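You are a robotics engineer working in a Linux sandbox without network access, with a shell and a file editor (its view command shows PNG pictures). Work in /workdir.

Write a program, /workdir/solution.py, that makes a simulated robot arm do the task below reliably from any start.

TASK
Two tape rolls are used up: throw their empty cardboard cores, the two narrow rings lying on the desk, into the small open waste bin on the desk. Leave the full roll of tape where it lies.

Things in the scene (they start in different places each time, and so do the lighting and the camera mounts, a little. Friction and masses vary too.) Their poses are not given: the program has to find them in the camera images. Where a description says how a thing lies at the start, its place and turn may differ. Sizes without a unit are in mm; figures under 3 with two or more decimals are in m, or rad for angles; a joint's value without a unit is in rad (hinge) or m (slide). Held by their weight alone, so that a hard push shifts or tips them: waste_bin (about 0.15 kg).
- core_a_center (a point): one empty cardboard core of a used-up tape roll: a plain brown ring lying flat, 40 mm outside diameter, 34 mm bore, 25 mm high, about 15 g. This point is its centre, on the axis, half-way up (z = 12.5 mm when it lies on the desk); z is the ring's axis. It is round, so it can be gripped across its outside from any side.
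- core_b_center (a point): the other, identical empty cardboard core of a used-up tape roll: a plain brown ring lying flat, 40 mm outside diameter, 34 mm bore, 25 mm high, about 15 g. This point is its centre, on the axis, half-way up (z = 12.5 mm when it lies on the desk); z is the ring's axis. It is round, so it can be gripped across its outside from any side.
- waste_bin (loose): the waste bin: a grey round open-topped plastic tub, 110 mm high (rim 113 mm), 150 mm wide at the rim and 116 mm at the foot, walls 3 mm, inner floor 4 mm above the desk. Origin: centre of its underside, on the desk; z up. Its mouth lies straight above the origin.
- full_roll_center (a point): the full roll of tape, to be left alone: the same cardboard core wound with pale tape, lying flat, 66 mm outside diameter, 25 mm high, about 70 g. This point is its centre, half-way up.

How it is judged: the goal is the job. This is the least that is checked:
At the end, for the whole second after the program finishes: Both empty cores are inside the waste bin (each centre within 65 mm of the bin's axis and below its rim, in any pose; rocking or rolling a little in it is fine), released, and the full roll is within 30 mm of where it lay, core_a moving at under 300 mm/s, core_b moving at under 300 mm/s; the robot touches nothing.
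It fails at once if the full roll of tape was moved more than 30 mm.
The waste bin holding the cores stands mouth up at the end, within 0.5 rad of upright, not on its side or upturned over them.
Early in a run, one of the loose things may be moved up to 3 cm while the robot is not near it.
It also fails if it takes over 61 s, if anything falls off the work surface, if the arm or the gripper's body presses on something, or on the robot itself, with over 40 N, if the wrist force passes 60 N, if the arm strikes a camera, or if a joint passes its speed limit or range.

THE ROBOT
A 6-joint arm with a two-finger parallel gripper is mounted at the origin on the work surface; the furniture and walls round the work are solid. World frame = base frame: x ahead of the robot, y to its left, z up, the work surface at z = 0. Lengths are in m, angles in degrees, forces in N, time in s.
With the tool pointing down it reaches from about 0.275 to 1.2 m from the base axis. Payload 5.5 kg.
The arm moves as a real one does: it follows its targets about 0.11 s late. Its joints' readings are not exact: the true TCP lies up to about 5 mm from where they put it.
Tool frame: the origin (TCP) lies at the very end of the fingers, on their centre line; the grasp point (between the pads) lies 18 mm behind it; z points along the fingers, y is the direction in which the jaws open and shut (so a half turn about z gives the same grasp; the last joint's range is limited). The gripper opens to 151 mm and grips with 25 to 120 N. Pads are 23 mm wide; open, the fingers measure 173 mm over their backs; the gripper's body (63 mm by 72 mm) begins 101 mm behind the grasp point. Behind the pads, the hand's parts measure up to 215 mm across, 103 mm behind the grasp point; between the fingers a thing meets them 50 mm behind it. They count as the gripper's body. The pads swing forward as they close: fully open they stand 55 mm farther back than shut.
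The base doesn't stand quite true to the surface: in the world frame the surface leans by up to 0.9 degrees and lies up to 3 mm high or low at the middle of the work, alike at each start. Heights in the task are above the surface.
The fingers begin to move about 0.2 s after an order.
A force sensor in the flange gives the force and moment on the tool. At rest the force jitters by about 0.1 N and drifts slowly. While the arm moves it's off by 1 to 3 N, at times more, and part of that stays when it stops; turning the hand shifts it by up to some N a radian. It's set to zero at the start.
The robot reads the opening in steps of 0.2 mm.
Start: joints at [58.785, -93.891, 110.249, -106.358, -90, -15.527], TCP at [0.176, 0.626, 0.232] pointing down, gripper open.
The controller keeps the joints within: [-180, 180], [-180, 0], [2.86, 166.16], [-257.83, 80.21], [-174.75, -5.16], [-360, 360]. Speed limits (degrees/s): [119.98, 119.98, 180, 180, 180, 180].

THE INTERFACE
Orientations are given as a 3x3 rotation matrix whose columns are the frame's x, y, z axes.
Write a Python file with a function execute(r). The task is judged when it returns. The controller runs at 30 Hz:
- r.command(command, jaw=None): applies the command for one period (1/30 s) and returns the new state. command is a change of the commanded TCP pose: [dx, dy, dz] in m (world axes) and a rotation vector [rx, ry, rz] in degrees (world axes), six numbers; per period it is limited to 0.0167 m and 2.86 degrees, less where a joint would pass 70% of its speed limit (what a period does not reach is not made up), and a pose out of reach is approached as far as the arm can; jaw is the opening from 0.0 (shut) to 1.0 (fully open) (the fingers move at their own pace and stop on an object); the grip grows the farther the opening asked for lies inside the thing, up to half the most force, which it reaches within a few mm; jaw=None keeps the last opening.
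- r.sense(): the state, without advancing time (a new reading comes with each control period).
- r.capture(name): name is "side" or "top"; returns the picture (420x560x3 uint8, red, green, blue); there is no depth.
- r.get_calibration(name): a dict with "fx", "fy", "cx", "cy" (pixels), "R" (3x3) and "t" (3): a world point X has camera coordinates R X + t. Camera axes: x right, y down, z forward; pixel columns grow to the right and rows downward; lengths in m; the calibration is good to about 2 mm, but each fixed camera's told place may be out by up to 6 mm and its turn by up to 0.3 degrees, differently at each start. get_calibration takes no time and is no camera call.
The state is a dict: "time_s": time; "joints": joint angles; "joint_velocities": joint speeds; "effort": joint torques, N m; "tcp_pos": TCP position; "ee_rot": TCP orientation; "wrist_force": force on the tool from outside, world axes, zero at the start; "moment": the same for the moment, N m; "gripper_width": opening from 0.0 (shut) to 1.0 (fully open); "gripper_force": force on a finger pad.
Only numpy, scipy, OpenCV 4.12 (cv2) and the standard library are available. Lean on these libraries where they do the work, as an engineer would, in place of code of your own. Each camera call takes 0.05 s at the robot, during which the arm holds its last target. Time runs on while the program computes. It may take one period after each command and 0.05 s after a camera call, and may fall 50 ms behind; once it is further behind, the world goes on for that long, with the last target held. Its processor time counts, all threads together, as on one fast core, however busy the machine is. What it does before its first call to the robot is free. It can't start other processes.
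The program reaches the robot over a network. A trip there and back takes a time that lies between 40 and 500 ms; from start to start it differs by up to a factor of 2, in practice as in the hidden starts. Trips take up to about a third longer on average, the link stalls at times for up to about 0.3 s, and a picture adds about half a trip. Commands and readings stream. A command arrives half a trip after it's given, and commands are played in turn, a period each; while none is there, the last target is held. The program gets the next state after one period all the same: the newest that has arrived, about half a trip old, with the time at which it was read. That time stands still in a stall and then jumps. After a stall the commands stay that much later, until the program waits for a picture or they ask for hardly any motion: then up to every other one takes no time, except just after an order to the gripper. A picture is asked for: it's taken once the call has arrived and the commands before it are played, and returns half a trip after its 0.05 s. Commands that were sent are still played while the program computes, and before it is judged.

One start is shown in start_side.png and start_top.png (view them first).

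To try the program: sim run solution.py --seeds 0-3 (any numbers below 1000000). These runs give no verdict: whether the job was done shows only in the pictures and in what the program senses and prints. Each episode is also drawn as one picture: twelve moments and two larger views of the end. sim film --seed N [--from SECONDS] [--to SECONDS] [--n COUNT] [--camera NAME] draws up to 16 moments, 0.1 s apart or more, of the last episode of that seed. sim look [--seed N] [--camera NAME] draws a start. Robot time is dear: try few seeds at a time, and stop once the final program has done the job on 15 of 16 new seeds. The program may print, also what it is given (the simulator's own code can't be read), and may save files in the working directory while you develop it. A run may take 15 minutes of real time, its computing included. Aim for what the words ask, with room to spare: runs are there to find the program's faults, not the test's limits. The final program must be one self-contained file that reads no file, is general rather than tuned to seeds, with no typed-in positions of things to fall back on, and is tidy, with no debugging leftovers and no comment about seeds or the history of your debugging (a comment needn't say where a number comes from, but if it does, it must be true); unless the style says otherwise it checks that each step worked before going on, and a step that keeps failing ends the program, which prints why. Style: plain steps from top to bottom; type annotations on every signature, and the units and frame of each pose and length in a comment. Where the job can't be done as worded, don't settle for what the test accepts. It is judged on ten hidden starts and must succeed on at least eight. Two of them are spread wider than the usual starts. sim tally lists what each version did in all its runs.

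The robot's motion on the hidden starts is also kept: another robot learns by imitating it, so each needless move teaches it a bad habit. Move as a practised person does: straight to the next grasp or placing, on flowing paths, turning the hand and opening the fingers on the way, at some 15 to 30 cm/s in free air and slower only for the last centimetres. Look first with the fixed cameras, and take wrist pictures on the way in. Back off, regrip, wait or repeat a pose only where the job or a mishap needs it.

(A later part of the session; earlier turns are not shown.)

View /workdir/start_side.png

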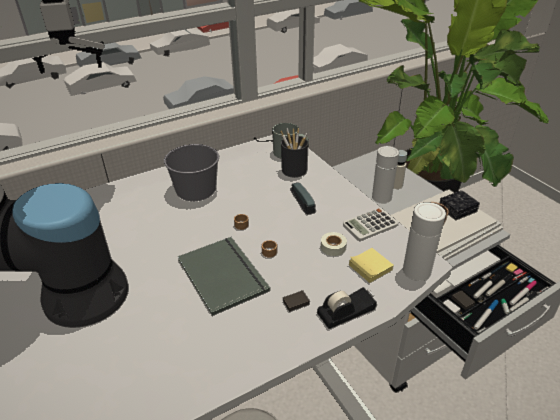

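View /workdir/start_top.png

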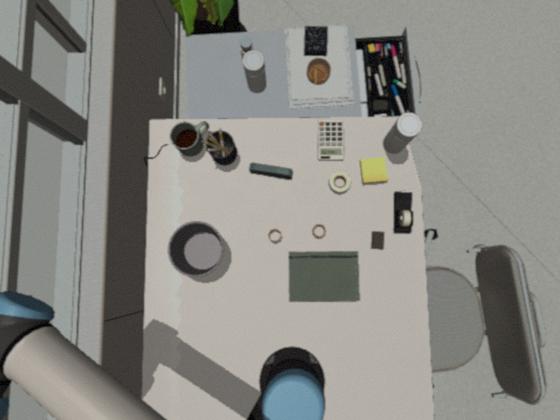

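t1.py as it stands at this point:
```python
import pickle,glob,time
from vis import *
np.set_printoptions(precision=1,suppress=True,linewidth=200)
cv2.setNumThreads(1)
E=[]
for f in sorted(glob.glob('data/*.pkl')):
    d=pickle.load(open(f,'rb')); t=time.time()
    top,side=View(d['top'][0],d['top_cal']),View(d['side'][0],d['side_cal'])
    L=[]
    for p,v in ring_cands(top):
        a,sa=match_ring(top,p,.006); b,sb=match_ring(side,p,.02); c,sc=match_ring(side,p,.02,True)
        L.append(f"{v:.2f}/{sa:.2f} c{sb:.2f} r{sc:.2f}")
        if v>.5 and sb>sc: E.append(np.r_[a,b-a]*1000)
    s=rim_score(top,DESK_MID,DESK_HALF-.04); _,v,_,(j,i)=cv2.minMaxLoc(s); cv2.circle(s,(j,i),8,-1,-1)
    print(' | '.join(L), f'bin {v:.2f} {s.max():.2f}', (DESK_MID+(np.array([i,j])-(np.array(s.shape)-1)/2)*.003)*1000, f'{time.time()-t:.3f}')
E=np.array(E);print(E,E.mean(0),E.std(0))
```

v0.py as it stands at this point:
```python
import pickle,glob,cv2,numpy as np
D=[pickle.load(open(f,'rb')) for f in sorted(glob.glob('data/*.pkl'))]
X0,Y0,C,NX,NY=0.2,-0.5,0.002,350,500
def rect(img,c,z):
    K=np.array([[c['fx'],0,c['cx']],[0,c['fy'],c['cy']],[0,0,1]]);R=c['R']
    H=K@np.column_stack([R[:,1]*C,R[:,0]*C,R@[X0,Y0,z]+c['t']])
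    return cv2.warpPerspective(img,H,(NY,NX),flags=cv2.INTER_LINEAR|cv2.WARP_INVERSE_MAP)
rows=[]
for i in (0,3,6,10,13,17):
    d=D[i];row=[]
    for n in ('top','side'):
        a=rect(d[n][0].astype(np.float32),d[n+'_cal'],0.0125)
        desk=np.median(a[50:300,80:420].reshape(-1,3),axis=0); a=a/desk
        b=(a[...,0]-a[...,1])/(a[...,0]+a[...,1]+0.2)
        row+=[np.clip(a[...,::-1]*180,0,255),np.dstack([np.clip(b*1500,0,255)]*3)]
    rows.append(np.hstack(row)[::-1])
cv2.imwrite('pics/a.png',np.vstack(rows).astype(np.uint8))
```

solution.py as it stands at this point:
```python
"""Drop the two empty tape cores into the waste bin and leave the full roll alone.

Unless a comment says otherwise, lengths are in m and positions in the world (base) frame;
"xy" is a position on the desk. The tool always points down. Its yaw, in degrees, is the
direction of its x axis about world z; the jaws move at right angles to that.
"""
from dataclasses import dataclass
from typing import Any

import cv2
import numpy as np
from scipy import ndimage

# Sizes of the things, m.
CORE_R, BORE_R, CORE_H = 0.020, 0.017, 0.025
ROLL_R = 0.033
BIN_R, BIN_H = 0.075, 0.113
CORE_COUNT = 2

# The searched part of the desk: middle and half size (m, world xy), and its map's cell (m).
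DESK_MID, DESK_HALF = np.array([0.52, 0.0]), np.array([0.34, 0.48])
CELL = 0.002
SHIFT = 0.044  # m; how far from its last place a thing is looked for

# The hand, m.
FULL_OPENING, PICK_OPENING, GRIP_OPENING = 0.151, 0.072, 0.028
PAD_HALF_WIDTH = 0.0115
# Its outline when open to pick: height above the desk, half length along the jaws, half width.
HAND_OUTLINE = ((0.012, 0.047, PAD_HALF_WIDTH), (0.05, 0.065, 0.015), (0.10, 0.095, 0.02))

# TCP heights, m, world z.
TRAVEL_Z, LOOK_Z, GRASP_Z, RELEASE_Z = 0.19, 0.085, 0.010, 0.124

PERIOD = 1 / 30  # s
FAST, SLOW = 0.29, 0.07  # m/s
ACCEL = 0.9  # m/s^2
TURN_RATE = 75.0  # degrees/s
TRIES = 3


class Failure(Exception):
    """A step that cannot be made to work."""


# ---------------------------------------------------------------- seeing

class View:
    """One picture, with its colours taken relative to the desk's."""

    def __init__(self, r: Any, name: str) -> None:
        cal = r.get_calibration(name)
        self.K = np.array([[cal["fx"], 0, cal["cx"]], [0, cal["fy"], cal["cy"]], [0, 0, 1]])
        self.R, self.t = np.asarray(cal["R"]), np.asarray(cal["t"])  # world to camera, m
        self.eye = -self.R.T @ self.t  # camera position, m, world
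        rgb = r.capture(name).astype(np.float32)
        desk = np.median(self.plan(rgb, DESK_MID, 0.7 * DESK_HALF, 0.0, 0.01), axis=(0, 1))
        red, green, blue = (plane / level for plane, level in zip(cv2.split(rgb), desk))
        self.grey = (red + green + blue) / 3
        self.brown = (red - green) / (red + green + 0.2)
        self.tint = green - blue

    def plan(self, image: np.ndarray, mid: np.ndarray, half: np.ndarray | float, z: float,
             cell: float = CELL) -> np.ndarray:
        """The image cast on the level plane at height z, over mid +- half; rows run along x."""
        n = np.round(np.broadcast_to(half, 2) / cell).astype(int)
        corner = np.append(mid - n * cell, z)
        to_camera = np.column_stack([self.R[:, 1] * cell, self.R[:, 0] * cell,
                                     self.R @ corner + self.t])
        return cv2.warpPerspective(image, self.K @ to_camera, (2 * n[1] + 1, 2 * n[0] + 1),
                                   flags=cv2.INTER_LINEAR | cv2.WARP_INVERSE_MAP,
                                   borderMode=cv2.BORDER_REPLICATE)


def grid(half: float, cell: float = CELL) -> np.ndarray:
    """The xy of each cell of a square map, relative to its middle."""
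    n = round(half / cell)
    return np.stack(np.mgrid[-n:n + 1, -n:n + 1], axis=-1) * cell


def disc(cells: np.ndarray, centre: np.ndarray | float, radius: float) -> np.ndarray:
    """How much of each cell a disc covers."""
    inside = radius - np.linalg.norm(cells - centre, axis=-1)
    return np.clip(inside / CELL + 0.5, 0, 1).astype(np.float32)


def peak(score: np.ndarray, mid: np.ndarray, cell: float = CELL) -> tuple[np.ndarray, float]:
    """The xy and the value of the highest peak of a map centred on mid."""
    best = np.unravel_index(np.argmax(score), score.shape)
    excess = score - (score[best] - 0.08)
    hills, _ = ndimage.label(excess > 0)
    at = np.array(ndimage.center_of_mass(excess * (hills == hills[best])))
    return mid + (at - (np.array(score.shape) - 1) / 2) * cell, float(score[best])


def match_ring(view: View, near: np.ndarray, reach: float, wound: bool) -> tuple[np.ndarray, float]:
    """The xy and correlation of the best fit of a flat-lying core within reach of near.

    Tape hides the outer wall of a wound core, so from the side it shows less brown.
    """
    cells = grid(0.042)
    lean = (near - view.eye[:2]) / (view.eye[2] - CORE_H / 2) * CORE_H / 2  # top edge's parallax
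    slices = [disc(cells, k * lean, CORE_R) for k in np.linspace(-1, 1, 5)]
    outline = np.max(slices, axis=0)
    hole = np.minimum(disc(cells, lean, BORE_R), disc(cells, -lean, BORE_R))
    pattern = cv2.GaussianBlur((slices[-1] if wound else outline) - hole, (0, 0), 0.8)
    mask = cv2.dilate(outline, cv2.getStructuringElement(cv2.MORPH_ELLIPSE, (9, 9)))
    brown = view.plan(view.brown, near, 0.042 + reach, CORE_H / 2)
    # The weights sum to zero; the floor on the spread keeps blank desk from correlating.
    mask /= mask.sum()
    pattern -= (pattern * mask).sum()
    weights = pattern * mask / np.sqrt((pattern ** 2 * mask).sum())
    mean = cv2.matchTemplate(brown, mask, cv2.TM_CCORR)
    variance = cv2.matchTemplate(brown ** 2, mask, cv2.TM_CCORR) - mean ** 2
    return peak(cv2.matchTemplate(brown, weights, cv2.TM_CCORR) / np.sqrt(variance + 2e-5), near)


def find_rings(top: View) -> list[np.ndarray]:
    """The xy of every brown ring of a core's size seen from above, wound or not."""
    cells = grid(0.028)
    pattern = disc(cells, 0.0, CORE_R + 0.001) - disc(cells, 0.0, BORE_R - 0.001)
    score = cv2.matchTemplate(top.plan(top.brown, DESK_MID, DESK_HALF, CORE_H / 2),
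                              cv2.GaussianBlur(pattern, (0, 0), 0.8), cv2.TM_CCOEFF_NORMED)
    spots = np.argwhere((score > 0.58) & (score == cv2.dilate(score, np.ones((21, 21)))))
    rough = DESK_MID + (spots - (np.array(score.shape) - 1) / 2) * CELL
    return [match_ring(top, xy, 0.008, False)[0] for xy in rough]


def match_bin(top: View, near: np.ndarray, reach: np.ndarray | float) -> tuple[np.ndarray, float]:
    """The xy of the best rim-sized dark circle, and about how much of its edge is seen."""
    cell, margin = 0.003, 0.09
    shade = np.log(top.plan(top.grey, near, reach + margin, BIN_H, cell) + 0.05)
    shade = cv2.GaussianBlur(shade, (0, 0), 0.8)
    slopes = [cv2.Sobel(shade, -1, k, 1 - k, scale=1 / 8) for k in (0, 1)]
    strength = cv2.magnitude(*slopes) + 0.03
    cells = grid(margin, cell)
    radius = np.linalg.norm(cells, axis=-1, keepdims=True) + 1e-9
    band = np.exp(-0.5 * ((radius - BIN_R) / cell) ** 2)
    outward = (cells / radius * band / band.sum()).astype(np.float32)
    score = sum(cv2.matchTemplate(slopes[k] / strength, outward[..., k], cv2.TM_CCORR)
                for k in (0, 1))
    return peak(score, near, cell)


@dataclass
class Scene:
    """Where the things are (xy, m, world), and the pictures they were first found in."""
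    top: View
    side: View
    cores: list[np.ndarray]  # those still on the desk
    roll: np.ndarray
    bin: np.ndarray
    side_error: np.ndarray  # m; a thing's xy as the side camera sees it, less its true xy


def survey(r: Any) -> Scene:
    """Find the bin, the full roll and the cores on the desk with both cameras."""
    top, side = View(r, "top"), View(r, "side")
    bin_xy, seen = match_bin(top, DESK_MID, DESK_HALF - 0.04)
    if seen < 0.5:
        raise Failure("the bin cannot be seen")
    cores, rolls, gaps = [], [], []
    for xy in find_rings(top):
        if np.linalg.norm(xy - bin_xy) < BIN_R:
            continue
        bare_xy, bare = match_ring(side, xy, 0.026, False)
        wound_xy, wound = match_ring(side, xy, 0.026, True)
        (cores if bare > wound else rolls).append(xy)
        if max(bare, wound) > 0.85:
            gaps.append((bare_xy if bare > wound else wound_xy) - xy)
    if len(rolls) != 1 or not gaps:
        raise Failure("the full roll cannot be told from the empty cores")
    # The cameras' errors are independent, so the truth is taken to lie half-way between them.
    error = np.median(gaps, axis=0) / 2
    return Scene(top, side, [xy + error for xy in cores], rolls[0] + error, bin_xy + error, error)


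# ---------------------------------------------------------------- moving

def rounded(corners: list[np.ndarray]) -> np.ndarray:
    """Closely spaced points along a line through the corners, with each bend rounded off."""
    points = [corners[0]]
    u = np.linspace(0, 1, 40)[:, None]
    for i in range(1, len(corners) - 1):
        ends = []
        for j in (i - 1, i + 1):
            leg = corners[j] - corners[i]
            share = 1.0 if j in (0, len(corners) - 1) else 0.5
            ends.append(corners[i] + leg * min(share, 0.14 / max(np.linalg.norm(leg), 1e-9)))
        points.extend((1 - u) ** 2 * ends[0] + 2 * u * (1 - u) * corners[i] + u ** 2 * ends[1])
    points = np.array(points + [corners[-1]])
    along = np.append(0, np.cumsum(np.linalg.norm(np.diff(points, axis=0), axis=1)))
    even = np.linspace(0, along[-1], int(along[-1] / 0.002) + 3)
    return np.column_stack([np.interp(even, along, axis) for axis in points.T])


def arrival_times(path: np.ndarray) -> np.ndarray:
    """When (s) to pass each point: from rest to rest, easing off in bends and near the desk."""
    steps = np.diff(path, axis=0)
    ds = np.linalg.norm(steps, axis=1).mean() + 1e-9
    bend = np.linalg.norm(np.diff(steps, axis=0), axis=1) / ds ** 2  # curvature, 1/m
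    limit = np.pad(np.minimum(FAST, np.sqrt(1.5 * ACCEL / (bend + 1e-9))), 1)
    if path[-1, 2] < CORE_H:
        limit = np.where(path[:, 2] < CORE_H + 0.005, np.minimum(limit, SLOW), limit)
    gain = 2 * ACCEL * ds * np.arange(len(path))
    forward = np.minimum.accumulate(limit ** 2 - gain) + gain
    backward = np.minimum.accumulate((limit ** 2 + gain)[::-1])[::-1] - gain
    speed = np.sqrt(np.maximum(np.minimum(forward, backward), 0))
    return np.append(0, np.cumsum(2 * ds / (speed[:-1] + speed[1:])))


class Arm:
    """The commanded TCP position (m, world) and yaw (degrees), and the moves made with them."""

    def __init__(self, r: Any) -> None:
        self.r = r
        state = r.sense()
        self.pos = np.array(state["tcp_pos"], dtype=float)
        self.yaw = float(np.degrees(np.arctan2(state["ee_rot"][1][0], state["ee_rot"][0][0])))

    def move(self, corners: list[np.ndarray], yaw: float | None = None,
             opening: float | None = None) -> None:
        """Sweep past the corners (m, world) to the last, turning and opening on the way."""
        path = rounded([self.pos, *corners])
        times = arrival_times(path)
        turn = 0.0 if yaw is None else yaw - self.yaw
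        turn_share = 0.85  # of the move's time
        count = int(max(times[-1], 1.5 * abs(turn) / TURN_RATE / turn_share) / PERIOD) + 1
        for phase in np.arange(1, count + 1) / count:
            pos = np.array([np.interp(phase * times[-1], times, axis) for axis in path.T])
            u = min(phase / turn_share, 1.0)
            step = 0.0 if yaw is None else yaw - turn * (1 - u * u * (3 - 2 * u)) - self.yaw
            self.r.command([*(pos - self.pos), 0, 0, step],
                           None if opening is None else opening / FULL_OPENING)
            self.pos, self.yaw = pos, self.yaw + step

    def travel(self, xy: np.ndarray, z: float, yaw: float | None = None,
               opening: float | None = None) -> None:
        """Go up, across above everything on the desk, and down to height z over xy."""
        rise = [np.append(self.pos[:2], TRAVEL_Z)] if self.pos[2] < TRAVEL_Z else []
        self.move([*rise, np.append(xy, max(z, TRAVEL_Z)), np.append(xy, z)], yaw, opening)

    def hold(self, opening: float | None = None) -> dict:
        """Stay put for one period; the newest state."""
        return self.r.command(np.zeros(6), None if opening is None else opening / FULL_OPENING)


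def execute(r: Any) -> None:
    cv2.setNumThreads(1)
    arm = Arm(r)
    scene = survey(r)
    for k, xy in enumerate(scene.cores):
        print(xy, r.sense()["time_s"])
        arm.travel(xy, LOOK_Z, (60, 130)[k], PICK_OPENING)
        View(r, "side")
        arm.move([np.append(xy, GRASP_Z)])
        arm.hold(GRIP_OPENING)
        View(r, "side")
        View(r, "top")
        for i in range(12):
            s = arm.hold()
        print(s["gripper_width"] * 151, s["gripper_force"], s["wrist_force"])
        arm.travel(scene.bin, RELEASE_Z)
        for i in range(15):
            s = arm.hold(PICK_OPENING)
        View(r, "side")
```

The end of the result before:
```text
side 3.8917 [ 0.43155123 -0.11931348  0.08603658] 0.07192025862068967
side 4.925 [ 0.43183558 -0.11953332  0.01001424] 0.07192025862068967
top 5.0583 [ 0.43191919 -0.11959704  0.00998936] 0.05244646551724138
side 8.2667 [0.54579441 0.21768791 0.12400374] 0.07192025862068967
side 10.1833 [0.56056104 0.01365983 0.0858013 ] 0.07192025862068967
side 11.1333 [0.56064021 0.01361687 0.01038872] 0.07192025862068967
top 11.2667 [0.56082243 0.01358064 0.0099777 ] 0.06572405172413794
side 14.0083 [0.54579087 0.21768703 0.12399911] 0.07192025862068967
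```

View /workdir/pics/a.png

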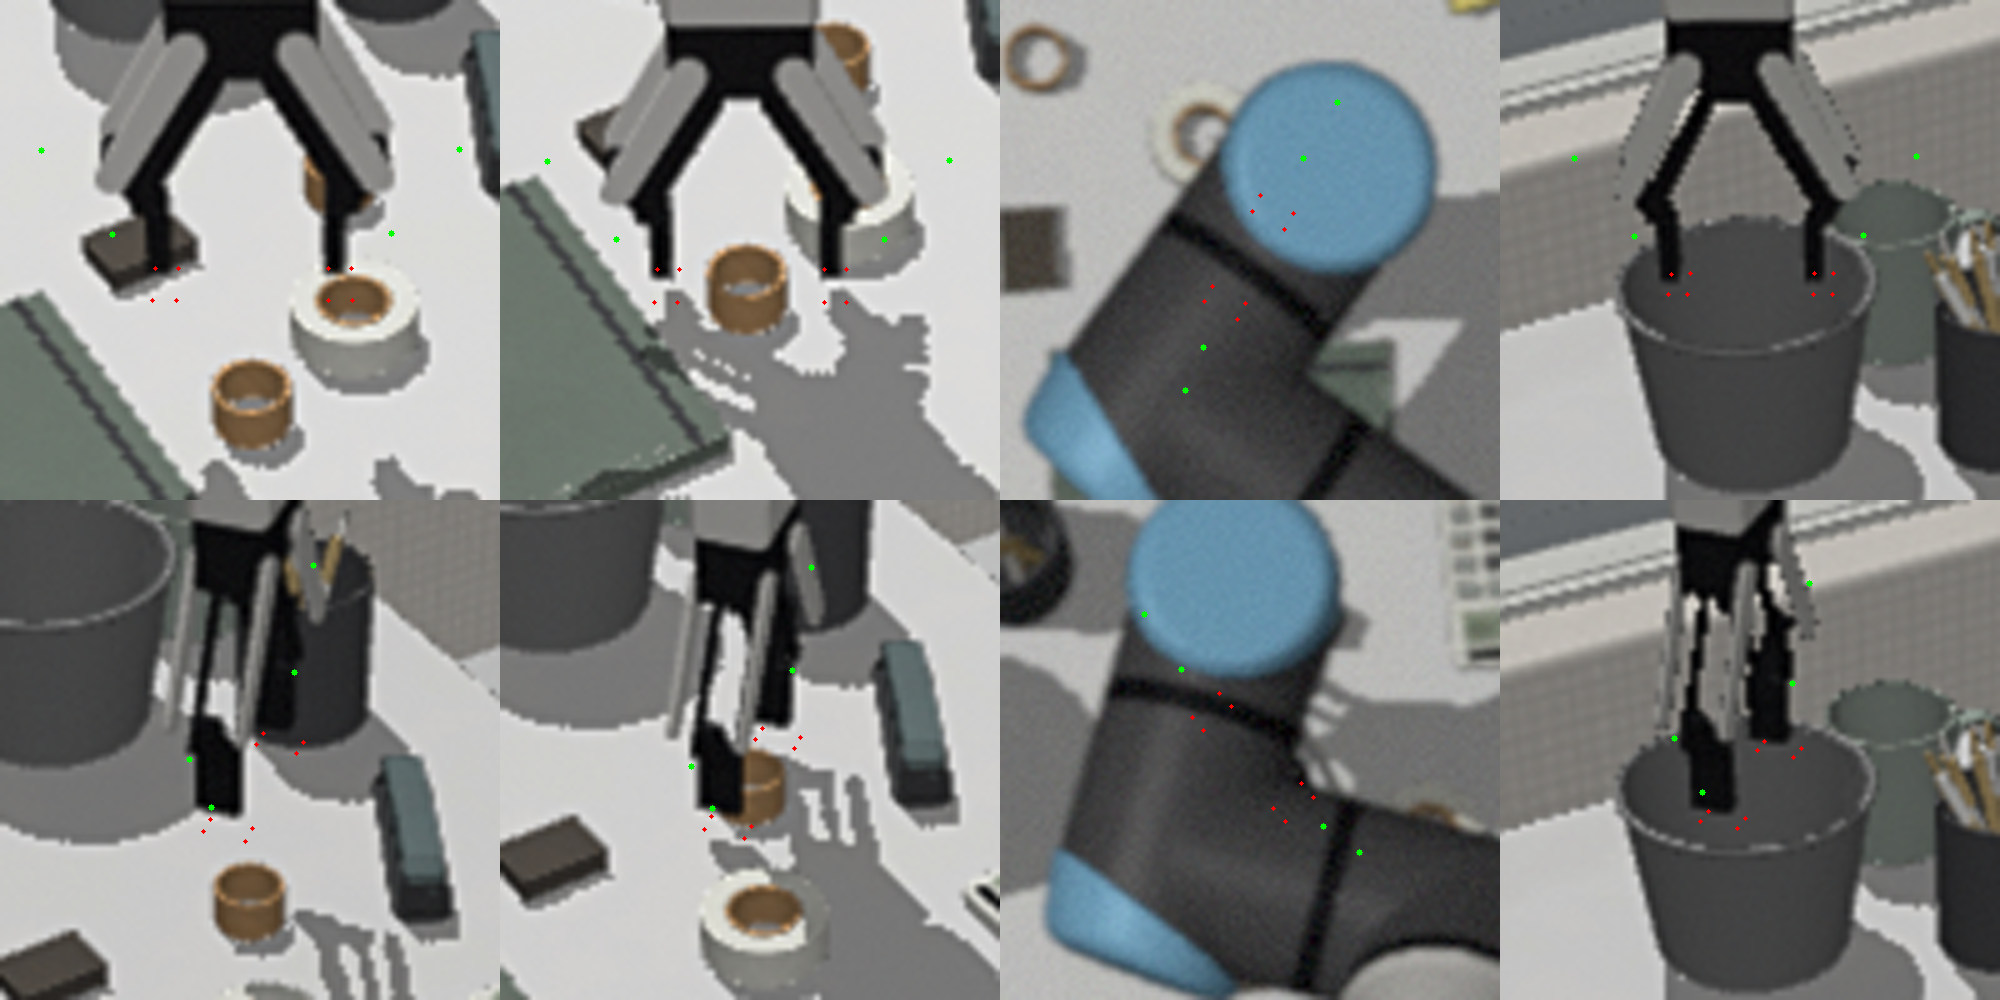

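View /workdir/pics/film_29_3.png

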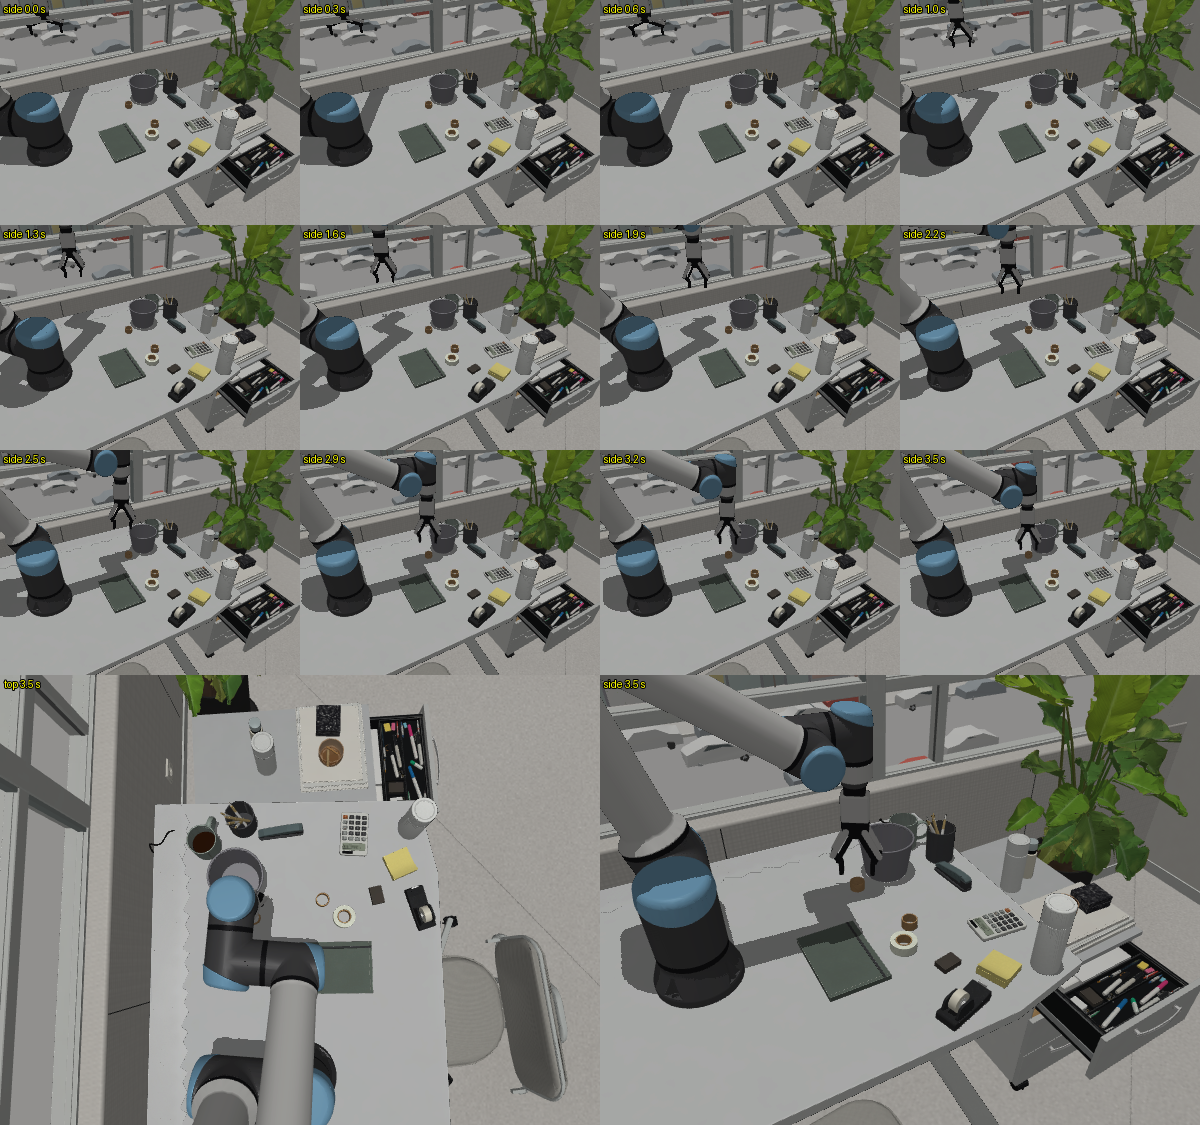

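```bash
cd /workdir; cat > edit1.py <<'E'
s=open('solution.py').read()
def between(a,b,new):
    global s
    i=s.index(a); j=s.index(b,i) if b else len(s); s=s[:i]+new+s[j:]
between('# Sizes of the things','PERIOD =','''# Sizes of the things, m.
CORE_R, BORE_R, CORE_H = 0.020, 0.017, 0.025
ROLL_R = 0.033
BIN_FOOT_R, BIN_R, BIN_H = 0.058, 0.075, 0.113
CORE_COUNT = 2

# The searched part of the desk: middle and half size (m, world xy), and its map's cell (m).
DESK_MID, DESK_HALF = np.array([0.52, 0.0]), np.array([0.34, 0.48])
CELL = 0.002
SHIFT = 0.038  # m; how far from its last place a thing is looked for
STILL = 0.006  # m; a smaller change of place is taken for measuring noise

# Openings of the jaws, m.
FULL_OPENING, PICK_OPENING, GRIP_OPENING = 0.151, 0.072, 0.028
# Room the hand needs while it picks, m: height above the desk, half size along and across the jaws.
HAND_OUTLINE = ((0.02, 0.050, 0.012), (0.06, 0.068, 0.022), (0.11, 0.068, 0.022))
CLEARANCE = 0.025  # m; wanted round that outline

# TCP heights, m, world z.
TRAVEL_Z, LOOK_Z, GRASP_Z, RELEASE_Z = 0.19, 0.115, 0.009, 0.124

''')
s=s.replace('''        self.tint = green - blue
''','''        self.yellow = green - blue
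''')
s=s.replace('''borderMode=cv2.BORDER_REPLICATE)
''','''borderMode=cv2.BORDER_REPLICATE)

    def sections(self, cells: np.ndarray, xy: np.ndarray, foot_r: float, top_r: float,
                 height: float) -> list[np.ndarray]:
        """Level cuts, foot to top, of a round thing at xy as they show in a plan half-way up it."""
        cuts = []
        for k in np.linspace(0, 1, 7):
            scale = (self.eye[2] - height / 2) / (self.eye[2] - k * height)
            cuts.append(disc(cells, (xy - self.eye[:2]) * (scale - 1),
                             (foot_r + k * (top_r - foot_r)) * scale))
        return cuts
''',1)
between('def peak(','# ---------------------------------------------------------------- moving','''def peak(score: np.ndarray, mid: np.ndarray, cell: float = CELL) -> tuple[np.ndarray, float]:
    """The xy and the value of the highest peak of a map centred on mid."""
    best = np.unravel_index(np.argmax(score), score.shape)
    excess = score - (score[best] - 0.08)
    hills, _ = ndimage.label(excess > 0)
    at = np.array(ndimage.center_of_mass(excess * (hills == hills[best])))
    return mid + (at - (np.array(score.shape) - 1) / 2) * cell, float(score[best])


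def match_ring(view: View, near: np.ndarray, reach: float, wound: bool) -> tuple[np.ndarray, float]:
    """The xy and correlation of the best fit of a flat-lying core within reach of near.

    Tape hides the outer wall of a wound core, so from the side it shows less brown.
    """
    margin = 0.046
    outer = view.sections(grid(margin), near, CORE_R, CORE_R, CORE_H)
    bore = view.sections(grid(margin), near, BORE_R, BORE_R, CORE_H)
    outline = np.max(outer, axis=0)
    pattern = (outer[-1] if wound else outline) - np.min(bore, axis=0)
    pattern = cv2.GaussianBlur(pattern, (0, 0), 0.8)
    # Correlate only in and just round the outline, so that close neighbours do not count.
    mask = cv2.dilate(outline, cv2.getStructuringElement(cv2.MORPH_ELLIPSE, (9, 9)))
    mask /= mask.sum()
    pattern -= (pattern * mask).sum()
    weights = pattern * mask / np.sqrt((pattern ** 2 * mask).sum())
    brown = view.plan(view.brown, near, margin + reach, CORE_H / 2)
    mean = cv2.matchTemplate(brown, mask, cv2.TM_CCORR)
    variance = cv2.matchTemplate(brown ** 2, mask, cv2.TM_CCORR) - mean ** 2
    score = cv2.matchTemplate(brown, weights, cv2.TM_CCORR) / np.sqrt(variance + 2e-5)
    return peak(score * disc(grid(reach), 0.0, reach + CELL), near)


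def match_bin(view: View, near: np.ndarray, reach: np.ndarray | float) -> tuple[np.ndarray, float]:
    """The xy of the best fit of the bin's dark outline, and about what share of it is seen."""
    cell, margin = 0.003, 0.18
    cuts = view.sections(grid(margin, cell), near, BIN_FOOT_R, BIN_R, BIN_H)
    outline = cv2.GaussianBlur(np.max(cuts, axis=0), (0, 0), 1.0)
    shade = np.log(view.plan(view.grey, near, reach + margin, BIN_H / 2, cell) + 0.05)
    shade = cv2.GaussianBlur(shade, (0, 0), 0.8)
    slopes = [cv2.Sobel(shade, -1, k, 1 - k, scale=1 / 8) for k in (0, 1)]
    normals = [-cv2.Sobel(outline, -1, k, 1 - k) for k in (0, 1)]
    strength, length = cv2.magnitude(*slopes) + 0.03, cv2.magnitude(*normals).sum()
    score = sum(cv2.matchTemplate(slope / strength, normal / length, cv2.TM_CCORR)
                for slope, normal in zip(slopes, normals))
    return peak(score, near, cell)


def find_rings(top: View) -> list[np.ndarray]:
    """The xy of every brown ring of a core's size seen from above, the clearest first."""
    cells = grid(0.028)
    pattern = disc(cells, 0.0, CORE_R + 0.001) - disc(cells, 0.0, BORE_R - 0.001)
    score = cv2.matchTemplate(top.plan(top.brown, DESK_MID, DESK_HALF, CORE_H / 2),
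                              cv2.GaussianBlur(pattern, (0, 0), 0.8), cv2.TM_CCOEFF_NORMED)
    is_ring = (score > 0.58) & (score == cv2.dilate(score, np.ones((21, 21))))
    spots = np.argwhere(is_ring)[np.argsort(-score[is_ring])]
    rough = DESK_MID + (spots - (np.array(score.shape) - 1) / 2) * CELL
    return [match_ring(top, xy, 0.008, False)[0] for xy in rough]


def tape_contrast(top: View, xy: np.ndarray) -> float:
    """How much the band where a ring at xy would carry tape differs from the desk round it."""
    radius = np.linalg.norm(grid(0.046), axis=-1)
    band, around = abs(radius - 0.028) < 0.003, abs(radius - 0.042) < 0.004
    plans = [top.plan(image, xy, 0.046, CORE_H / 2) for image in (top.grey, top.yellow)]
    return float(sum(max(np.median(p[band]) - np.median(p[around]), 0) for p in plans))


@dataclass
class Scene:
    """Where the things are (xy, m, world), and the pictures they were found in."""
    top: View
    side: View
    cores: list[np.ndarray]  # those still on the desk
    roll: np.ndarray
    bin: np.ndarray
    bias: np.ndarray  # m; the side camera puts things at xy + bias, the top camera at xy - bias
    rings_at_first: list[np.ndarray]  # xy of the cores and the roll in these pictures


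def survey(r: Any) -> Scene:
    """Find the bin, the full roll and the cores on the desk with both cameras."""
    top, side = View(r, "top"), View(r, "side")
    rough, _ = match_bin(top, DESK_MID, DESK_HALF - 0.04)
    bin_xy, seen = match_bin(top, rough, SHIFT)
    if seen < BIN_SEEN:
        raise Failure("the bin cannot be seen")
    rings = [xy for xy in find_rings(top) if np.linalg.norm(xy - bin_xy) > BIN_R][:CORE_COUNT + 1]

    woundness, gaps = [], []
    for xy in rings:
        bare, wound = (match_ring(side, xy, 0.026, taped) for taped in (False, True))
        woundness.append(wound[1] - bare[1] + 2 * tape_contrast(top, xy))
        side_xy, fit = max(bare, wound, key=lambda match: match[1])
        if fit > RING_SEEN:
            gaps.append(side_xy - xy)
    if not gaps or max(woundness) < 0.1:
        raise Failure("the full roll cannot be told from the empty cores")

    # The cameras' errors are independent, so the truth is taken to lie half-way between them.
    bias = np.median(gaps, axis=0) / 2
    rings = [rings[i] + bias for i in np.argsort(woundness)]
    return Scene(top, side, rings[:-1], rings[-1], bin_xy + bias, bias, rings)


def refreshed(old: np.ndarray, new: np.ndarray, seen: bool) -> np.ndarray:
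    """The new xy of a thing if it was seen and has moved, otherwise its old one."""
    return new if seen and np.linalg.norm(new - old) > STILL else old


def look_again(r: Any, scene: Scene) -> None:
    """Follow any shift of the things with the side camera, which sees under the hand."""
    side = View(r, "side")
    for i, old in enumerate(scene.cores):
        xy, fit = match_ring(side, old + scene.bias, SHIFT, False)
        scene.cores[i] = refreshed(old, xy - scene.bias, fit > RING_SEEN)
        if i == 0 and fit < match_ring(scene.side, old + scene.bias, SHIFT, False)[1] - 0.25:
            raise Failure("the core is no longer where it was seen")
    xy, fit = match_ring(side, scene.roll + scene.bias, SHIFT, True)
    is_roll = fit > max(RING_SEEN, match_ring(side, xy, 0.016, False)[1])
    scene.roll = refreshed(scene.roll, xy - scene.bias, is_roll)
    xy, seen = match_bin(side, scene.bin + scene.bias, SHIFT)
    scene.bin = refreshed(scene.bin, xy - scene.bias, seen > BIN_SEEN)


def check_result(r: Any, scene: Scene, before: View) -> None:
    """The bin must still stand, and nothing as brown as a core may have come to lie on the desk."""
    side = View(r, "side")
    if match_bin(side, scene.bin + scene.bias, SHIFT)[1] < BIN_SEEN:
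        raise Failure("the bin no longer stands where it was")
    roll_brown = scene.side.plan(scene.side.brown, scene.rings_at_first[-1] + scene.bias, CORE_R, CORE_H)
    level = 0.65 * np.percentile(roll_brown, 75)
    now, then = (v.plan(v.brown, DESK_MID + scene.bias, DESK_HALF, CORE_H) > level
                 for v in (side, before))
    spots = np.argwhere(ndimage.binary_erosion(now & ~then, iterations=3))
    spots_xy = DESK_MID + (spots - (np.array(now.shape) - 1) / 2) * CELL
    if np.any(np.linalg.norm(spots_xy - scene.roll, axis=1) > ROLL_R + 0.01):
        raise Failure("a core lies outside the bin")


# ---------------------------------------------------------------- choosing the grasp

def clutter(scene: Scene, xy: np.ndarray, z: float) -> tuple[np.ndarray, np.ndarray]:
    """Places near xy (m, relative to it) that may be filled at height z, and how surely (0 to 1).

    A place is filled only if neither camera sees bare desk through it. Shadows and pale things
    look alike, so they count little. The rings are left out: their places are known better.
    """
    half, cell = 0.1, 0.004
    cells = grid(half, cell)
    sureness = np.ones(cells.shape[:2])
    for view, bias in ((scene.top, -scene.bias), (scene.side, scene.bias)):
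        grey, yellow = (view.plan(image, xy + bias, half, z, cell)
                        for image in (view.grey, view.yellow))
        plain = np.clip(np.maximum((0.56 - grey) / 0.14, (yellow - 0.15) / 0.2), 0, 1)
        sureness = np.minimum(sureness, np.maximum(plain, 0.15 * (abs(grey - 1) > 0.18)))
    for ring in scene.rings_at_first:
        sureness *= 1 - disc(cells, ring - xy, CORE_R + 0.008)
    return cells[sureness > 0], sureness[sureness > 0]


def choose_yaw(scene: Scene, current: float) -> float:
    """The yaw that leaves the hand room round the next core, with no more turning than needed."""
    xy = scene.cores[0]
    turns = np.arange(-90, 90, 3.0)
    angles = np.radians(current + turns)[:, None]
    cost = 0.1 * abs(turns) / 90
    for z, half_length, half_width in HAND_OUTLINE:
        def crowding(places: np.ndarray, radius: float) -> np.ndarray:
            """For each yaw and disc: 0 with all the wanted clearance, 1 on touching the hand."""
            across = abs(places[:, 0] * np.cos(angles) + places[:, 1] * np.sin(angles))
            along = abs(places[:, 1] * np.cos(angles) - places[:, 0] * np.sin(angles))
            gap = np.hypot(np.maximum(across - half_width, 0), np.maximum(along - half_length, 0))
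            return np.maximum(1 - (gap - radius) / CLEARANCE, 0) ** 2

        known = [(scene.bin, BIN_FOOT_R + (BIN_R - BIN_FOOT_R) * z / BIN_H)]
        if z < CORE_H:
            known += [(scene.roll, ROLL_R)] + [(other, CORE_R) for other in scene.cores[1:]]
        for centre, radius in known:
            cost += 2 * crowding((centre - xy)[None], radius)[:, 0]
        places, sureness = clutter(scene, xy, z)
        cost += np.max(crowding(places, 0.0) * sureness, axis=1, initial=0)
    return current + float(turns[np.argmin(cost)])


def approach_xy(xy: np.ndarray, bin_xy: np.ndarray) -> np.ndarray:
    """Where the hand passes rim height on its way to or from xy: set back if the bin is close."""
    away = xy - bin_xy
    return bin_xy + away * max(1.0, (BIN_R + CORE_R + CLEARANCE) / np.linalg.norm(away))


''')
s=s.replace('TRIES = 3\n','TRIES = 3\n').replace('STILL = 0.006','RING_SEEN, BIN_SEEN = 0.85, 0.45  # match scores above which a thing counts as seen\nSTILL = 0.006')
between('    def travel(',None,'''    def travel(self, rise_xy: np.ndarray, xy: np.ndarray, z: float, yaw: float | None = None,
               opening: float | None = None) -> None:
        """Go up towards rise_xy, across above everything on the desk, and down to z over xy."""
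        rise = [np.append(rise_xy, TRAVEL_Z)] if self.pos[2] < TRAVEL_Z else []
        self.move([*rise, np.append(xy, max(z, TRAVEL_Z)), np.append(xy, z)], yaw, opening)

    def hold(self, opening: float) -> dict:
        """Stay put for one period with this opening asked for; the newest state."""
        return self.r.command(np.zeros(6), opening / FULL_OPENING)

    def grip(self) -> bool:
        """Close the jaws until they press or are found empty; whether they hold a core."""
        for _ in range(JAW_PERIODS):
            state = self.hold(GRIP_OPENING)
            if state["gripper_force"] > 25 or opening_of(state) < GRIP_OPENING + 0.001:
                break
        return self.holds_core()

    def holds_core(self) -> bool:
        """Whether the pads press on something as wide as a core."""
        state = self.r.sense()
        return state["gripper_force"] > 10 and opening_of(state) < 2 * CORE_R + 0.005

    def release(self) -> None:
        """Open the jaws and wait until they are clear of a core."""
        for _ in range(JAW_PERIODS):
            state = self.hold(PICK_OPENING)
            if state["gripper_force"] < 1 and opening_of(state) > 2 * CORE_R + 0.008:
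                return
        raise Failure("the jaws do not open")


def opening_of(state: dict) -> float:
    """The jaws' opening in a state, m."""
    return state["gripper_width"] * FULL_OPENING


# ---------------------------------------------------------------- the job

def pick_core(r: Any, arm: Arm, scene: Scene) -> None:
    """Come down over the first core in the scene's list, check its place, and grip it."""
    arm.travel(arm.pos[:2], approach_xy(scene.cores[0], scene.bin), LOOK_Z,
               choose_yaw(scene, arm.yaw), PICK_OPENING)
    for _ in range(TRIES):
        look_again(r, scene)
        above = np.append(approach_xy(scene.cores[0], scene.bin), LOOK_Z)
        yaw = choose_yaw(scene, arm.yaw)
        if abs(yaw - arm.yaw) > 10:  # something has shifted: turn while there is room
            arm.move([above], yaw)
        arm.move([above, np.append(scene.cores[0], GRASP_Z)], yaw)

        # While the fingers close there is time to see whether the bin has shifted.
        arm.hold(GRIP_OPENING)
        xy, seen = match_bin(View(r, "top"), scene.bin - scene.bias, SHIFT)
        scene.bin = refreshed(scene.bin, xy + scene.bias, seen > BIN_SEEN)
        if arm.grip():
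            scene.cores.pop(0)
            return
        print("The grip missed the core.")
        arm.release()
        arm.move([above])
    raise Failure("the core cannot be gripped")


def drop_core(arm: Arm, scene: Scene) -> None:
    """Carry the held core to the middle of the bin's mouth and let it go."""
    arm.travel(approach_xy(arm.pos[:2], scene.bin), scene.bin, RELEASE_Z)
    if not arm.holds_core():
        raise Failure("the core was lost on the way to the bin")
    arm.release()


def execute(r: Any) -> None:
    """Bin both cores; after a mishap, move out of the cameras' way and survey the desk afresh."""
    cv2.setNumThreads(1)
    arm = Arm(r)
    out_of_view = arm.pos.copy()  # m, world
    first_view, dropped = None, 0
    for attempt in range(TRIES):
        try:
            if attempt:
                arm.travel(arm.pos[:2], out_of_view[:2], out_of_view[2], opening=PICK_OPENING)
            scene = survey(r)
            first_view = first_view or scene.side
            scene.cores.sort(key=lambda xy: np.linalg.norm(xy - arm.pos[:2]))
            while scene.cores:
                pick_core(r, arm, scene)
                drop_core(arm, scene)
                dropped += 1
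            arm.move([np.append(arm.pos[:2], max(arm.pos[2], TRAVEL_Z))])
            if dropped < CORE_COUNT:
                raise Failure("not every core can be found")
            check_result(r, scene, first_view)
            print("Both cores are in the bin.")
            return
        except Failure as failure:
            print(f"Attempt {attempt + 1} failed: {failure}.")
    print("Stopping: the job is not done.")
''')
s=s.replace('TRIES = 3\n','JAW_PERIODS = 60  # the longest wait for the jaws\nTRIES = 3\n')
open('solution.py','w').write(s)
E
python3 edit1.py
cat > t3.py <<'E'
import pickle,glob,time,sys
from solution import *
np.set_printoptions(precision=1,suppress=True,linewidth=200)
class R:
    def __init__(s,d): s.d=d
    def capture(s,n): return s.d[n][0]
    def get_calibration(s,n): return s.d[n+'_cal']
cv2.setNumThreads(1);T=[];G=[]
for f in sorted(glob.glob('data/*.pkl')):
    d=pickle.load(open(f,'rb')); t=time.process_time(); s=survey(R(d)); t=time.process_time()-t
    b,sb=match_bin(s.side,s.bin+s.bias+[.02,-.02],SHIFT); _,st=match_bin(s.top,s.bin-s.bias,SHIFT)
    t2=time.process_time(); look_again(R(d),s); choose_yaw(s,0); t2=time.process_time()-t2
    check_result(R(d),s,s.side)
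    print(len(s.cores),f'{t:.3f} {t2:.3f} bin {st:.2f} {sb:.2f}',(b-s.bias-s.bin)*1e3,[f"{match_ring(s.side,c,.026,True)[1]-match_ring(s.side,c,.026,False)[1]:.2f} {tape_contrast(s.top,c-s.bias):.3f}" for c in s.cores+[s.roll]])
    for c in s.cores: G.append(np.r_[c,match_ring(s.side,c,.026,False)[0]-(c-s.bias)])
    s.cores.sort(key=lambda xy: np.linalg.norm(xy - [.176,.626])); yaw=74.3
    while s.cores:
        c=s.cores[0]; y=choose_yaw(s,yaw)
        im=s.top.plan(d['top'][0],c-s.bias,.11,.0125,.001)[...,::-1].copy()
        for z,col in((.02,(0,0,255)),(.06,(255,0,0))):
          for p,w in zip(*clutter(s,c,z)):
            if w>.3: cv2.circle(im,tuple((p[::-1]*1000+110+(z>.05)).astype(int)),0,col,-1)
        a=np.radians(y);ex=np.array([np.cos(a),np.sin(a)]);ey=np.array([-ex[1],ex[0]])
        for _,L,W in HAND_OUTLINE[:2]:
            cv2.polylines(im,[np.array([(i*L*ey+j*W*ex)[::-1]*1000+110 for i,j in((1,1),(1,-1),(-1,-1),(-1,1))]).astype(np.int32)],True,(0,255,0))
        cv2.putText(im,f'{y-yaw:.0f}',(3,15),0,.5,(0,0,0)); yaw=y
        T.append(im); s.cores.pop(0)
while len(T)%9:T.append(T[0]*0)
cv2.imwrite('pics/a.png',np.vstack([np.hstack(T[i:i+9]) for i in range(0,len(T),9)]))
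G=np.array(G); v=G[:,:2]-[0,-.9]; dz=(G[:,2:]*v).sum(1)/(v*v).sum(1)*.87
print('plane mm',np.linalg.lstsq(np.c_[np.ones(len(G)),G[:,:2]-[.5,0]],dz,rcond=None)[0]*1e3)
E
python3 t3.py
```

View /workdir/pics/a.png

```text
2 0.172 0.099 bin 0.74 0.64 [-0.3 -0.5] ['-0.26 0.001', '-0.24 0.000', '0.35 0.066']
2 0.169 0.097 bin 0.71 0.70 [-1.8 -4. ] ['-0.35 0.001', '-0.29 0.000', '0.37 0.243']
2 0.159 0.095 bin 0.67 0.60 [-0.4  0.7] ['-0.32 0.000', '-0.18 0.000', '0.39 0.242']
2 0.191 0.101 bin 0.72 0.65 [-0.7 -0.8] ['-0.29 0.000', '-0.16 0.001', '0.39 0.055']
2 0.156 0.099 bin 0.81 0.66 [-3.6 -1.2] ['-0.28 0.001', '-0.21 0.000', '0.38 0.021']
2 0.157 0.098 bin 0.84 0.73 [-2.6 -2.9] ['-0.34 0.000', '-0.25 0.001', '0.39 0.026']
2 0.165 0.099 bin 0.75 0.55 [-0.2  1. ] ['-0.27 0.002', '-0.28 0.000', '0.40 0.077']
2 0.154 0.099 bin 0.75 0.59 [-0.4  1. ] ['-0.22 0.000', '-0.15 0.000', '0.34 0.151']
2 0.157 0.098 bin 0.73 0.55 [-0.3  0. ] ['-0.25 0.000', '-0.20 0.000', '0.40 0.040']
2 0.154 0.096 bin 0.71 0.58 [-0.1  0.4] ['-0.28 0.000', '-0.22 0.000', '0.36 0.095']
2 0.154 0.094 bin 0.77 0.60 [-1.  -0.8] ['-0.22 0.000', '-0.15 0.000', '0.35 0.070']
2 0.151 0.096 bin 0.81 0.72 [-2.9  0.3] ['-0.28 0.001', '-0.18 0.001', '0.40 0.177']
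2 0.154 0.095 bin 0.81 0.74 [-0.4  0. ] ['-0.25 0.000', '-0.22 0.001', '0.36 0.182']
2 0.158 0.100 bin 0.74 0.72 [-1.1 -2.4] ['-0.33 0.001', '-0.19 0.000', '0.40 0.058']
2 0.157 0.096 bin 0.83 0.66 [-0.2  0.5] ['-0.33 0.000', '-0.22 0.001', '0.40 0.265']
2 0.159 0.095 bin 0.76 0.72 [ 1.  -4.6] ['-0.23 0.000', '-0.19 0.000', '0.38 0.000']
2 0.153 0.097 bin 0.81 0.81 [-1.7 -3.1] ['-0.22 0.000', '-0.19 0.001', '0.30 0.079']
2 0.221 0.096 bin 0.74 0.67 [-1.6 -3.2] ['-0.25 0.001', '-0.18 0.002', '0.36 0.091']
2 0.162 0.096 bin 0.61 0.72 [0.5 2.7] ['-0.21 0.000', '-0.15 0.000', '0.36 0.044']
2 0.160 0.096 bin 0.81 0.75 [-1.3 -0.3] ['-0.34 0.000', '-0.16 0.000', '0.40 0.209']
2 0.157 0.097 bin 0.78 0.70 [-0.5 -0.5] ['-0.33 0.001', '-0.30 0.002', '0.33 0.182']
2 0.155 0.098 bin 0.71 0.70 [-0.4 -0.2] ['-0.32 0.000', '-0.22 0.000', '0.36 0.204']
2 0.155 0.099 bin 0.75 0.72 [-4.1 -1.2] ['-0.35 0.001', '-0.25 0.003', '0.39 0.178']
2 0.160 0.100 bin 0.78 0.72 [-0.4  0. ] ['-0.18 0.001', '-0.16 0.001', '0.35 0.060']
2 0.155 0.099 bin 0.73 0.58 [-0.1  0.3] ['-0.34 0.000', '-0.27 0.000', '0.37 0.001']
2 0.154 0.096 bin 0.72 0.68 [ 1.9 -1.6] ['-0.24 0.001', '-0.17 0.001', '0.35 0.156']
plane mm [-0.  12.7 -8.9]
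```

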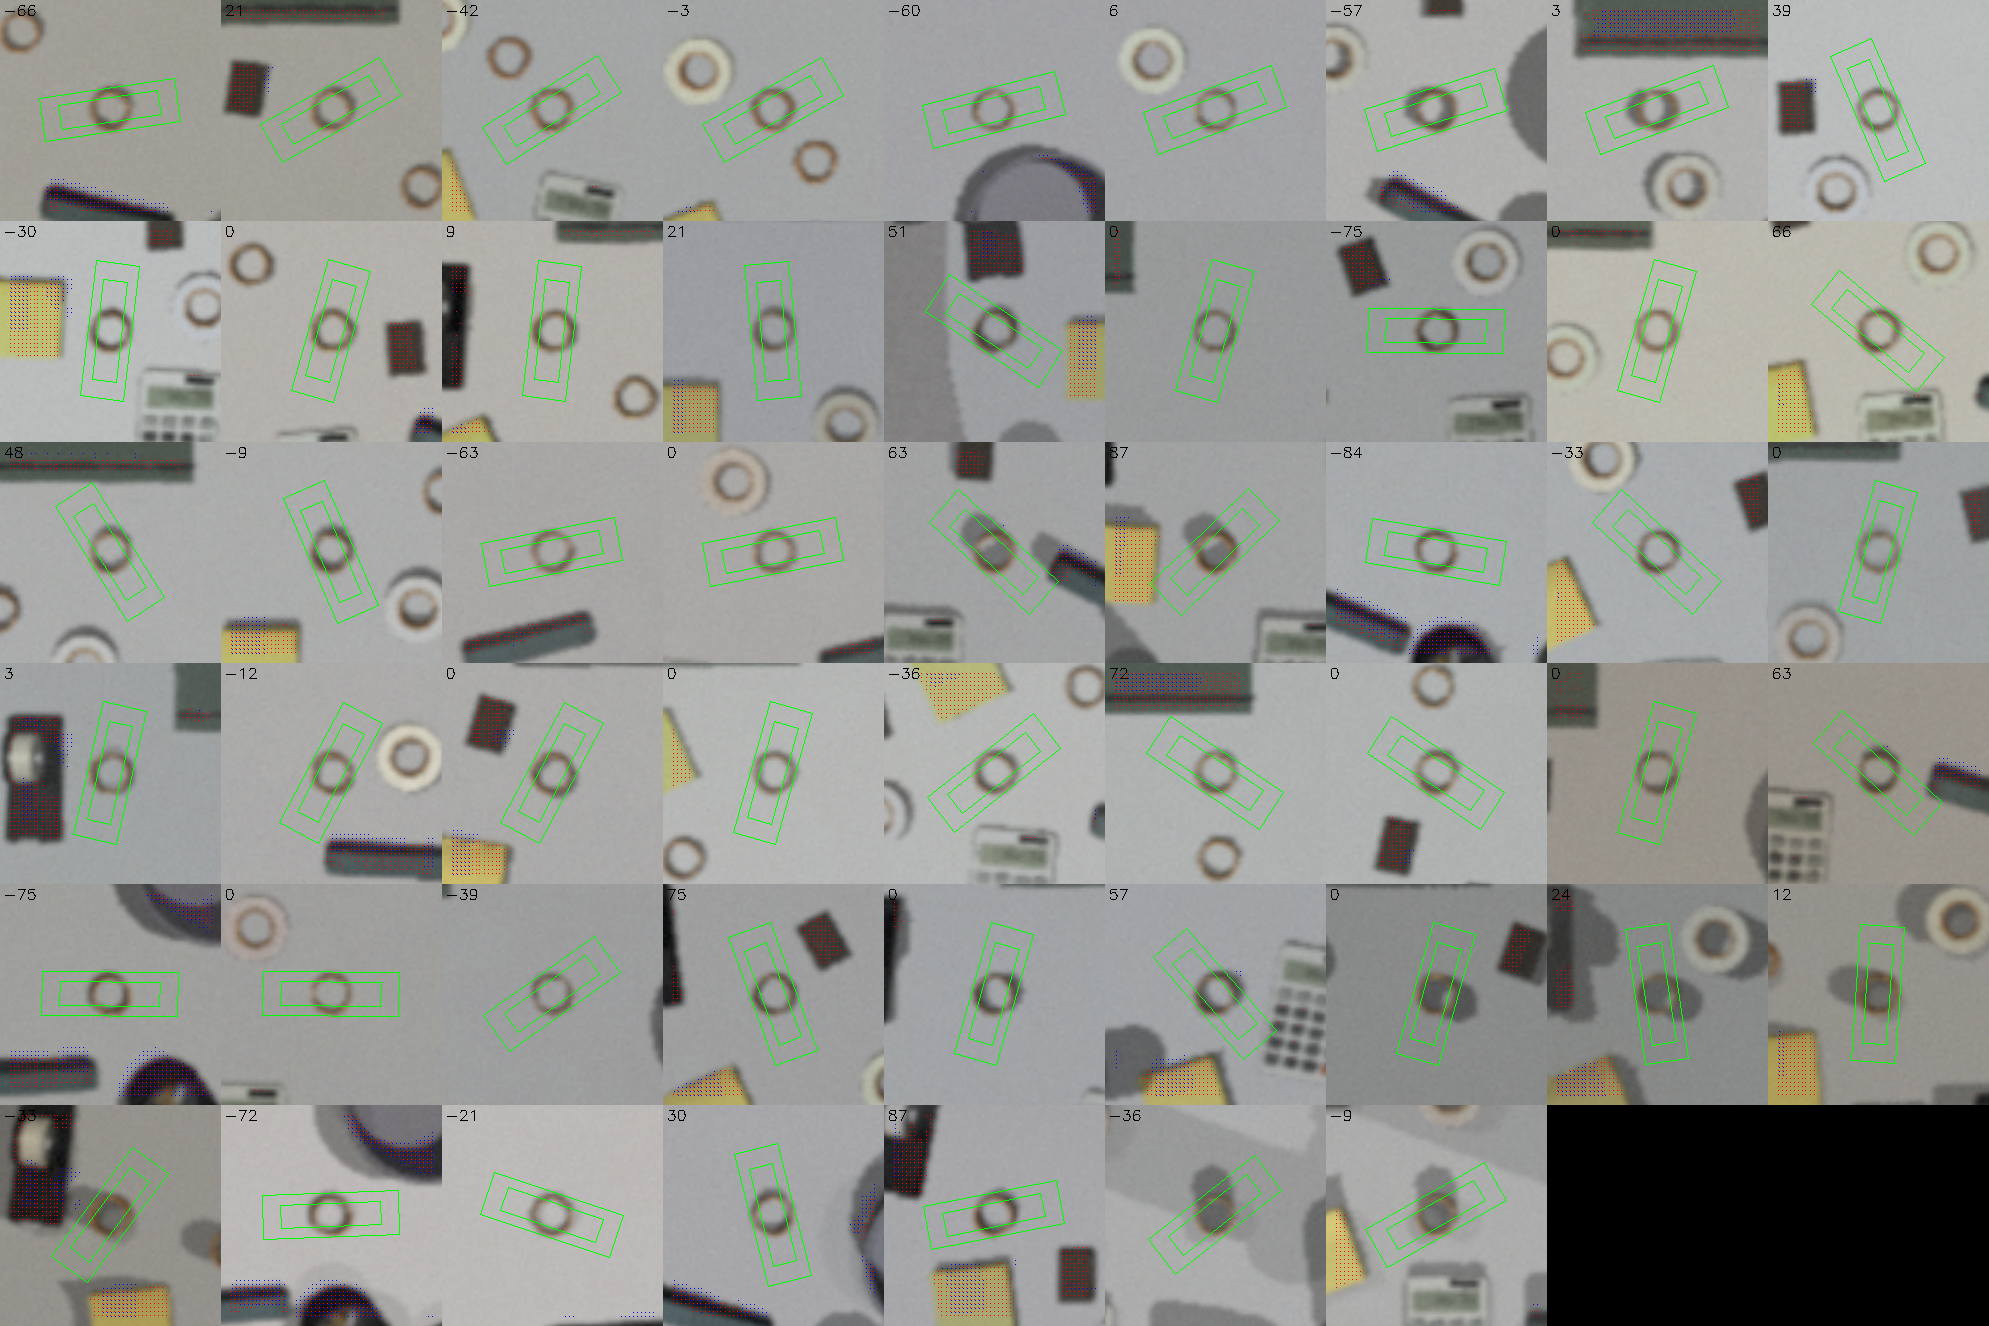

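```bash
cd /workdir; cat > edit2.py <<'E'
s=open('solution.py').read()
def rep(a,b):
    global s
    assert s.count(a)==1,a
    s=s.replace(a,b)
rep('''        if i == 0 and fit < match_ring(scene.side, old + scene.bias, SHIFT, False)[1] - 0.25:
            raise Failure("the core is no longer where it was seen")
''','''        if i == 0 and fit <= RING_SEEN:  # partly hidden: it must then look as it did before
            first_xy, first_fit = match_ring(scene.side, old + scene.bias, SHIFT, False)
            if first_fit > 0.65 and np.linalg.norm(xy - first_xy) > 2 * STILL:
                raise Failure("the core is no longer where it was seen")
''')
rep('STILL = 0.006','STILL = 0.004')
rep('cost = 0.1 * abs','cost = 0.25 * abs')
rep('0.115, 0.009,','0.115, 0.010,')
rep('''    inside = radius - np.linalg.norm(cells - centre, axis=-1)
    return np.clip(inside / CELL + 0.5, 0, 1).astype(np.float32)''','''    x, y = np.float32(centre)
    inside = float(radius) - cv2.magnitude(cells[..., 0] - x, cells[..., 1] - y)
    return np.clip(inside / CELL + 0.5, 0, 1)''')
rep('centre: np.ndarray | float, radius','centre: np.ndarray, radius')
rep('np.stack(np.mgrid[-n:n + 1, -n:n + 1], axis=-1) * cell','np.stack(np.mgrid[-n:n + 1, -n:n + 1] * cell, axis=-1, dtype=np.float32)')
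s=s.replace('disc(grid(reach), 0.0,','disc(grid(reach), np.zeros(2),')
rep('''    cells = grid(0.028)
    pattern = disc(cells, 0.0, CORE_R + 0.001) - disc(cells, 0.0, BORE_R - 0.001)''','''    cells, middle = grid(0.028), np.zeros(2)
    pattern = disc(cells, middle, CORE_R + 0.001) - disc(cells, middle, BORE_R - 0.001)''')
rep('(plane / level for','(plane / float(level) for')
open('solution.py','w').write(s)
E
python3 edit2.py; python3 t3.py | head -5; cat solution.py wrap.py > dev.py; rm logs/*; sim run dev.py --seeds 3-5
```

```text
2 0.313 0.078 bin 0.74 0.64 [-0.3 -0.5] ['-0.26 0.001', '-0.24 0.000', '0.35 0.066']
2 0.251 0.075 bin 0.71 0.70 [-0.1 -0.3] ['-0.35 0.001', '-0.29 0.000', '0.37 0.243']
2 0.144 0.076 bin 0.67 0.60 [-0.4  0.7] ['-0.32 0.000', '-0.13 0.001', '0.39 0.242']
2 0.144 0.079 bin 0.72 0.65 [-0.7 -0.8] ['-0.29 0.000', '-0.16 0.001', '0.39 0.055']
2 0.146 0.078 bin 0.81 0.66 [-3.6 -1.2] ['-0.28 0.001', '-0.21 0.000', '0.38 0.021']
seed 3: ran (20.32 s, 0.1 s of it while the program computed)
  peaks (forces smoothed over 0.04 s; joint_speed as a share of its limit): {'wrist_N': 20.6, 'joint_speed': 0.35}
  printed:
    Attempt 1 failed: the core is no longer where it was seen.
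    Both cores are in the bin.
    /workdir/logs/1799217680.041.pkl
seed 4: ran (15.37 s)
  peaks (forces smoothed over 0.04 s; joint_speed as a share of its limit): {'wrist_N': 16.83, 'joint_speed': 0.34}
  printed:
    Both cores are in the bin.
    /workdir/logs/1799217672.376.pkl
seed 5: ran (16.0 s)
  peaks (forces smoothed over 0.04 s; joint_speed as a share of its limit): {'wrist_N': 20.62, 'joint_speed': 0.34}
  printed:
    Both cores are in the bin.
    /workdir/logs/1799217675.314.pkl
seed 3 drawn, picture: /workdir/pics/film_32_3.png
seed 4 drawn, picture: /workdir/pics/film_32_4.png
seed 5 drawn, picture: /workdir/pics/film_32_5.png
3 run
```

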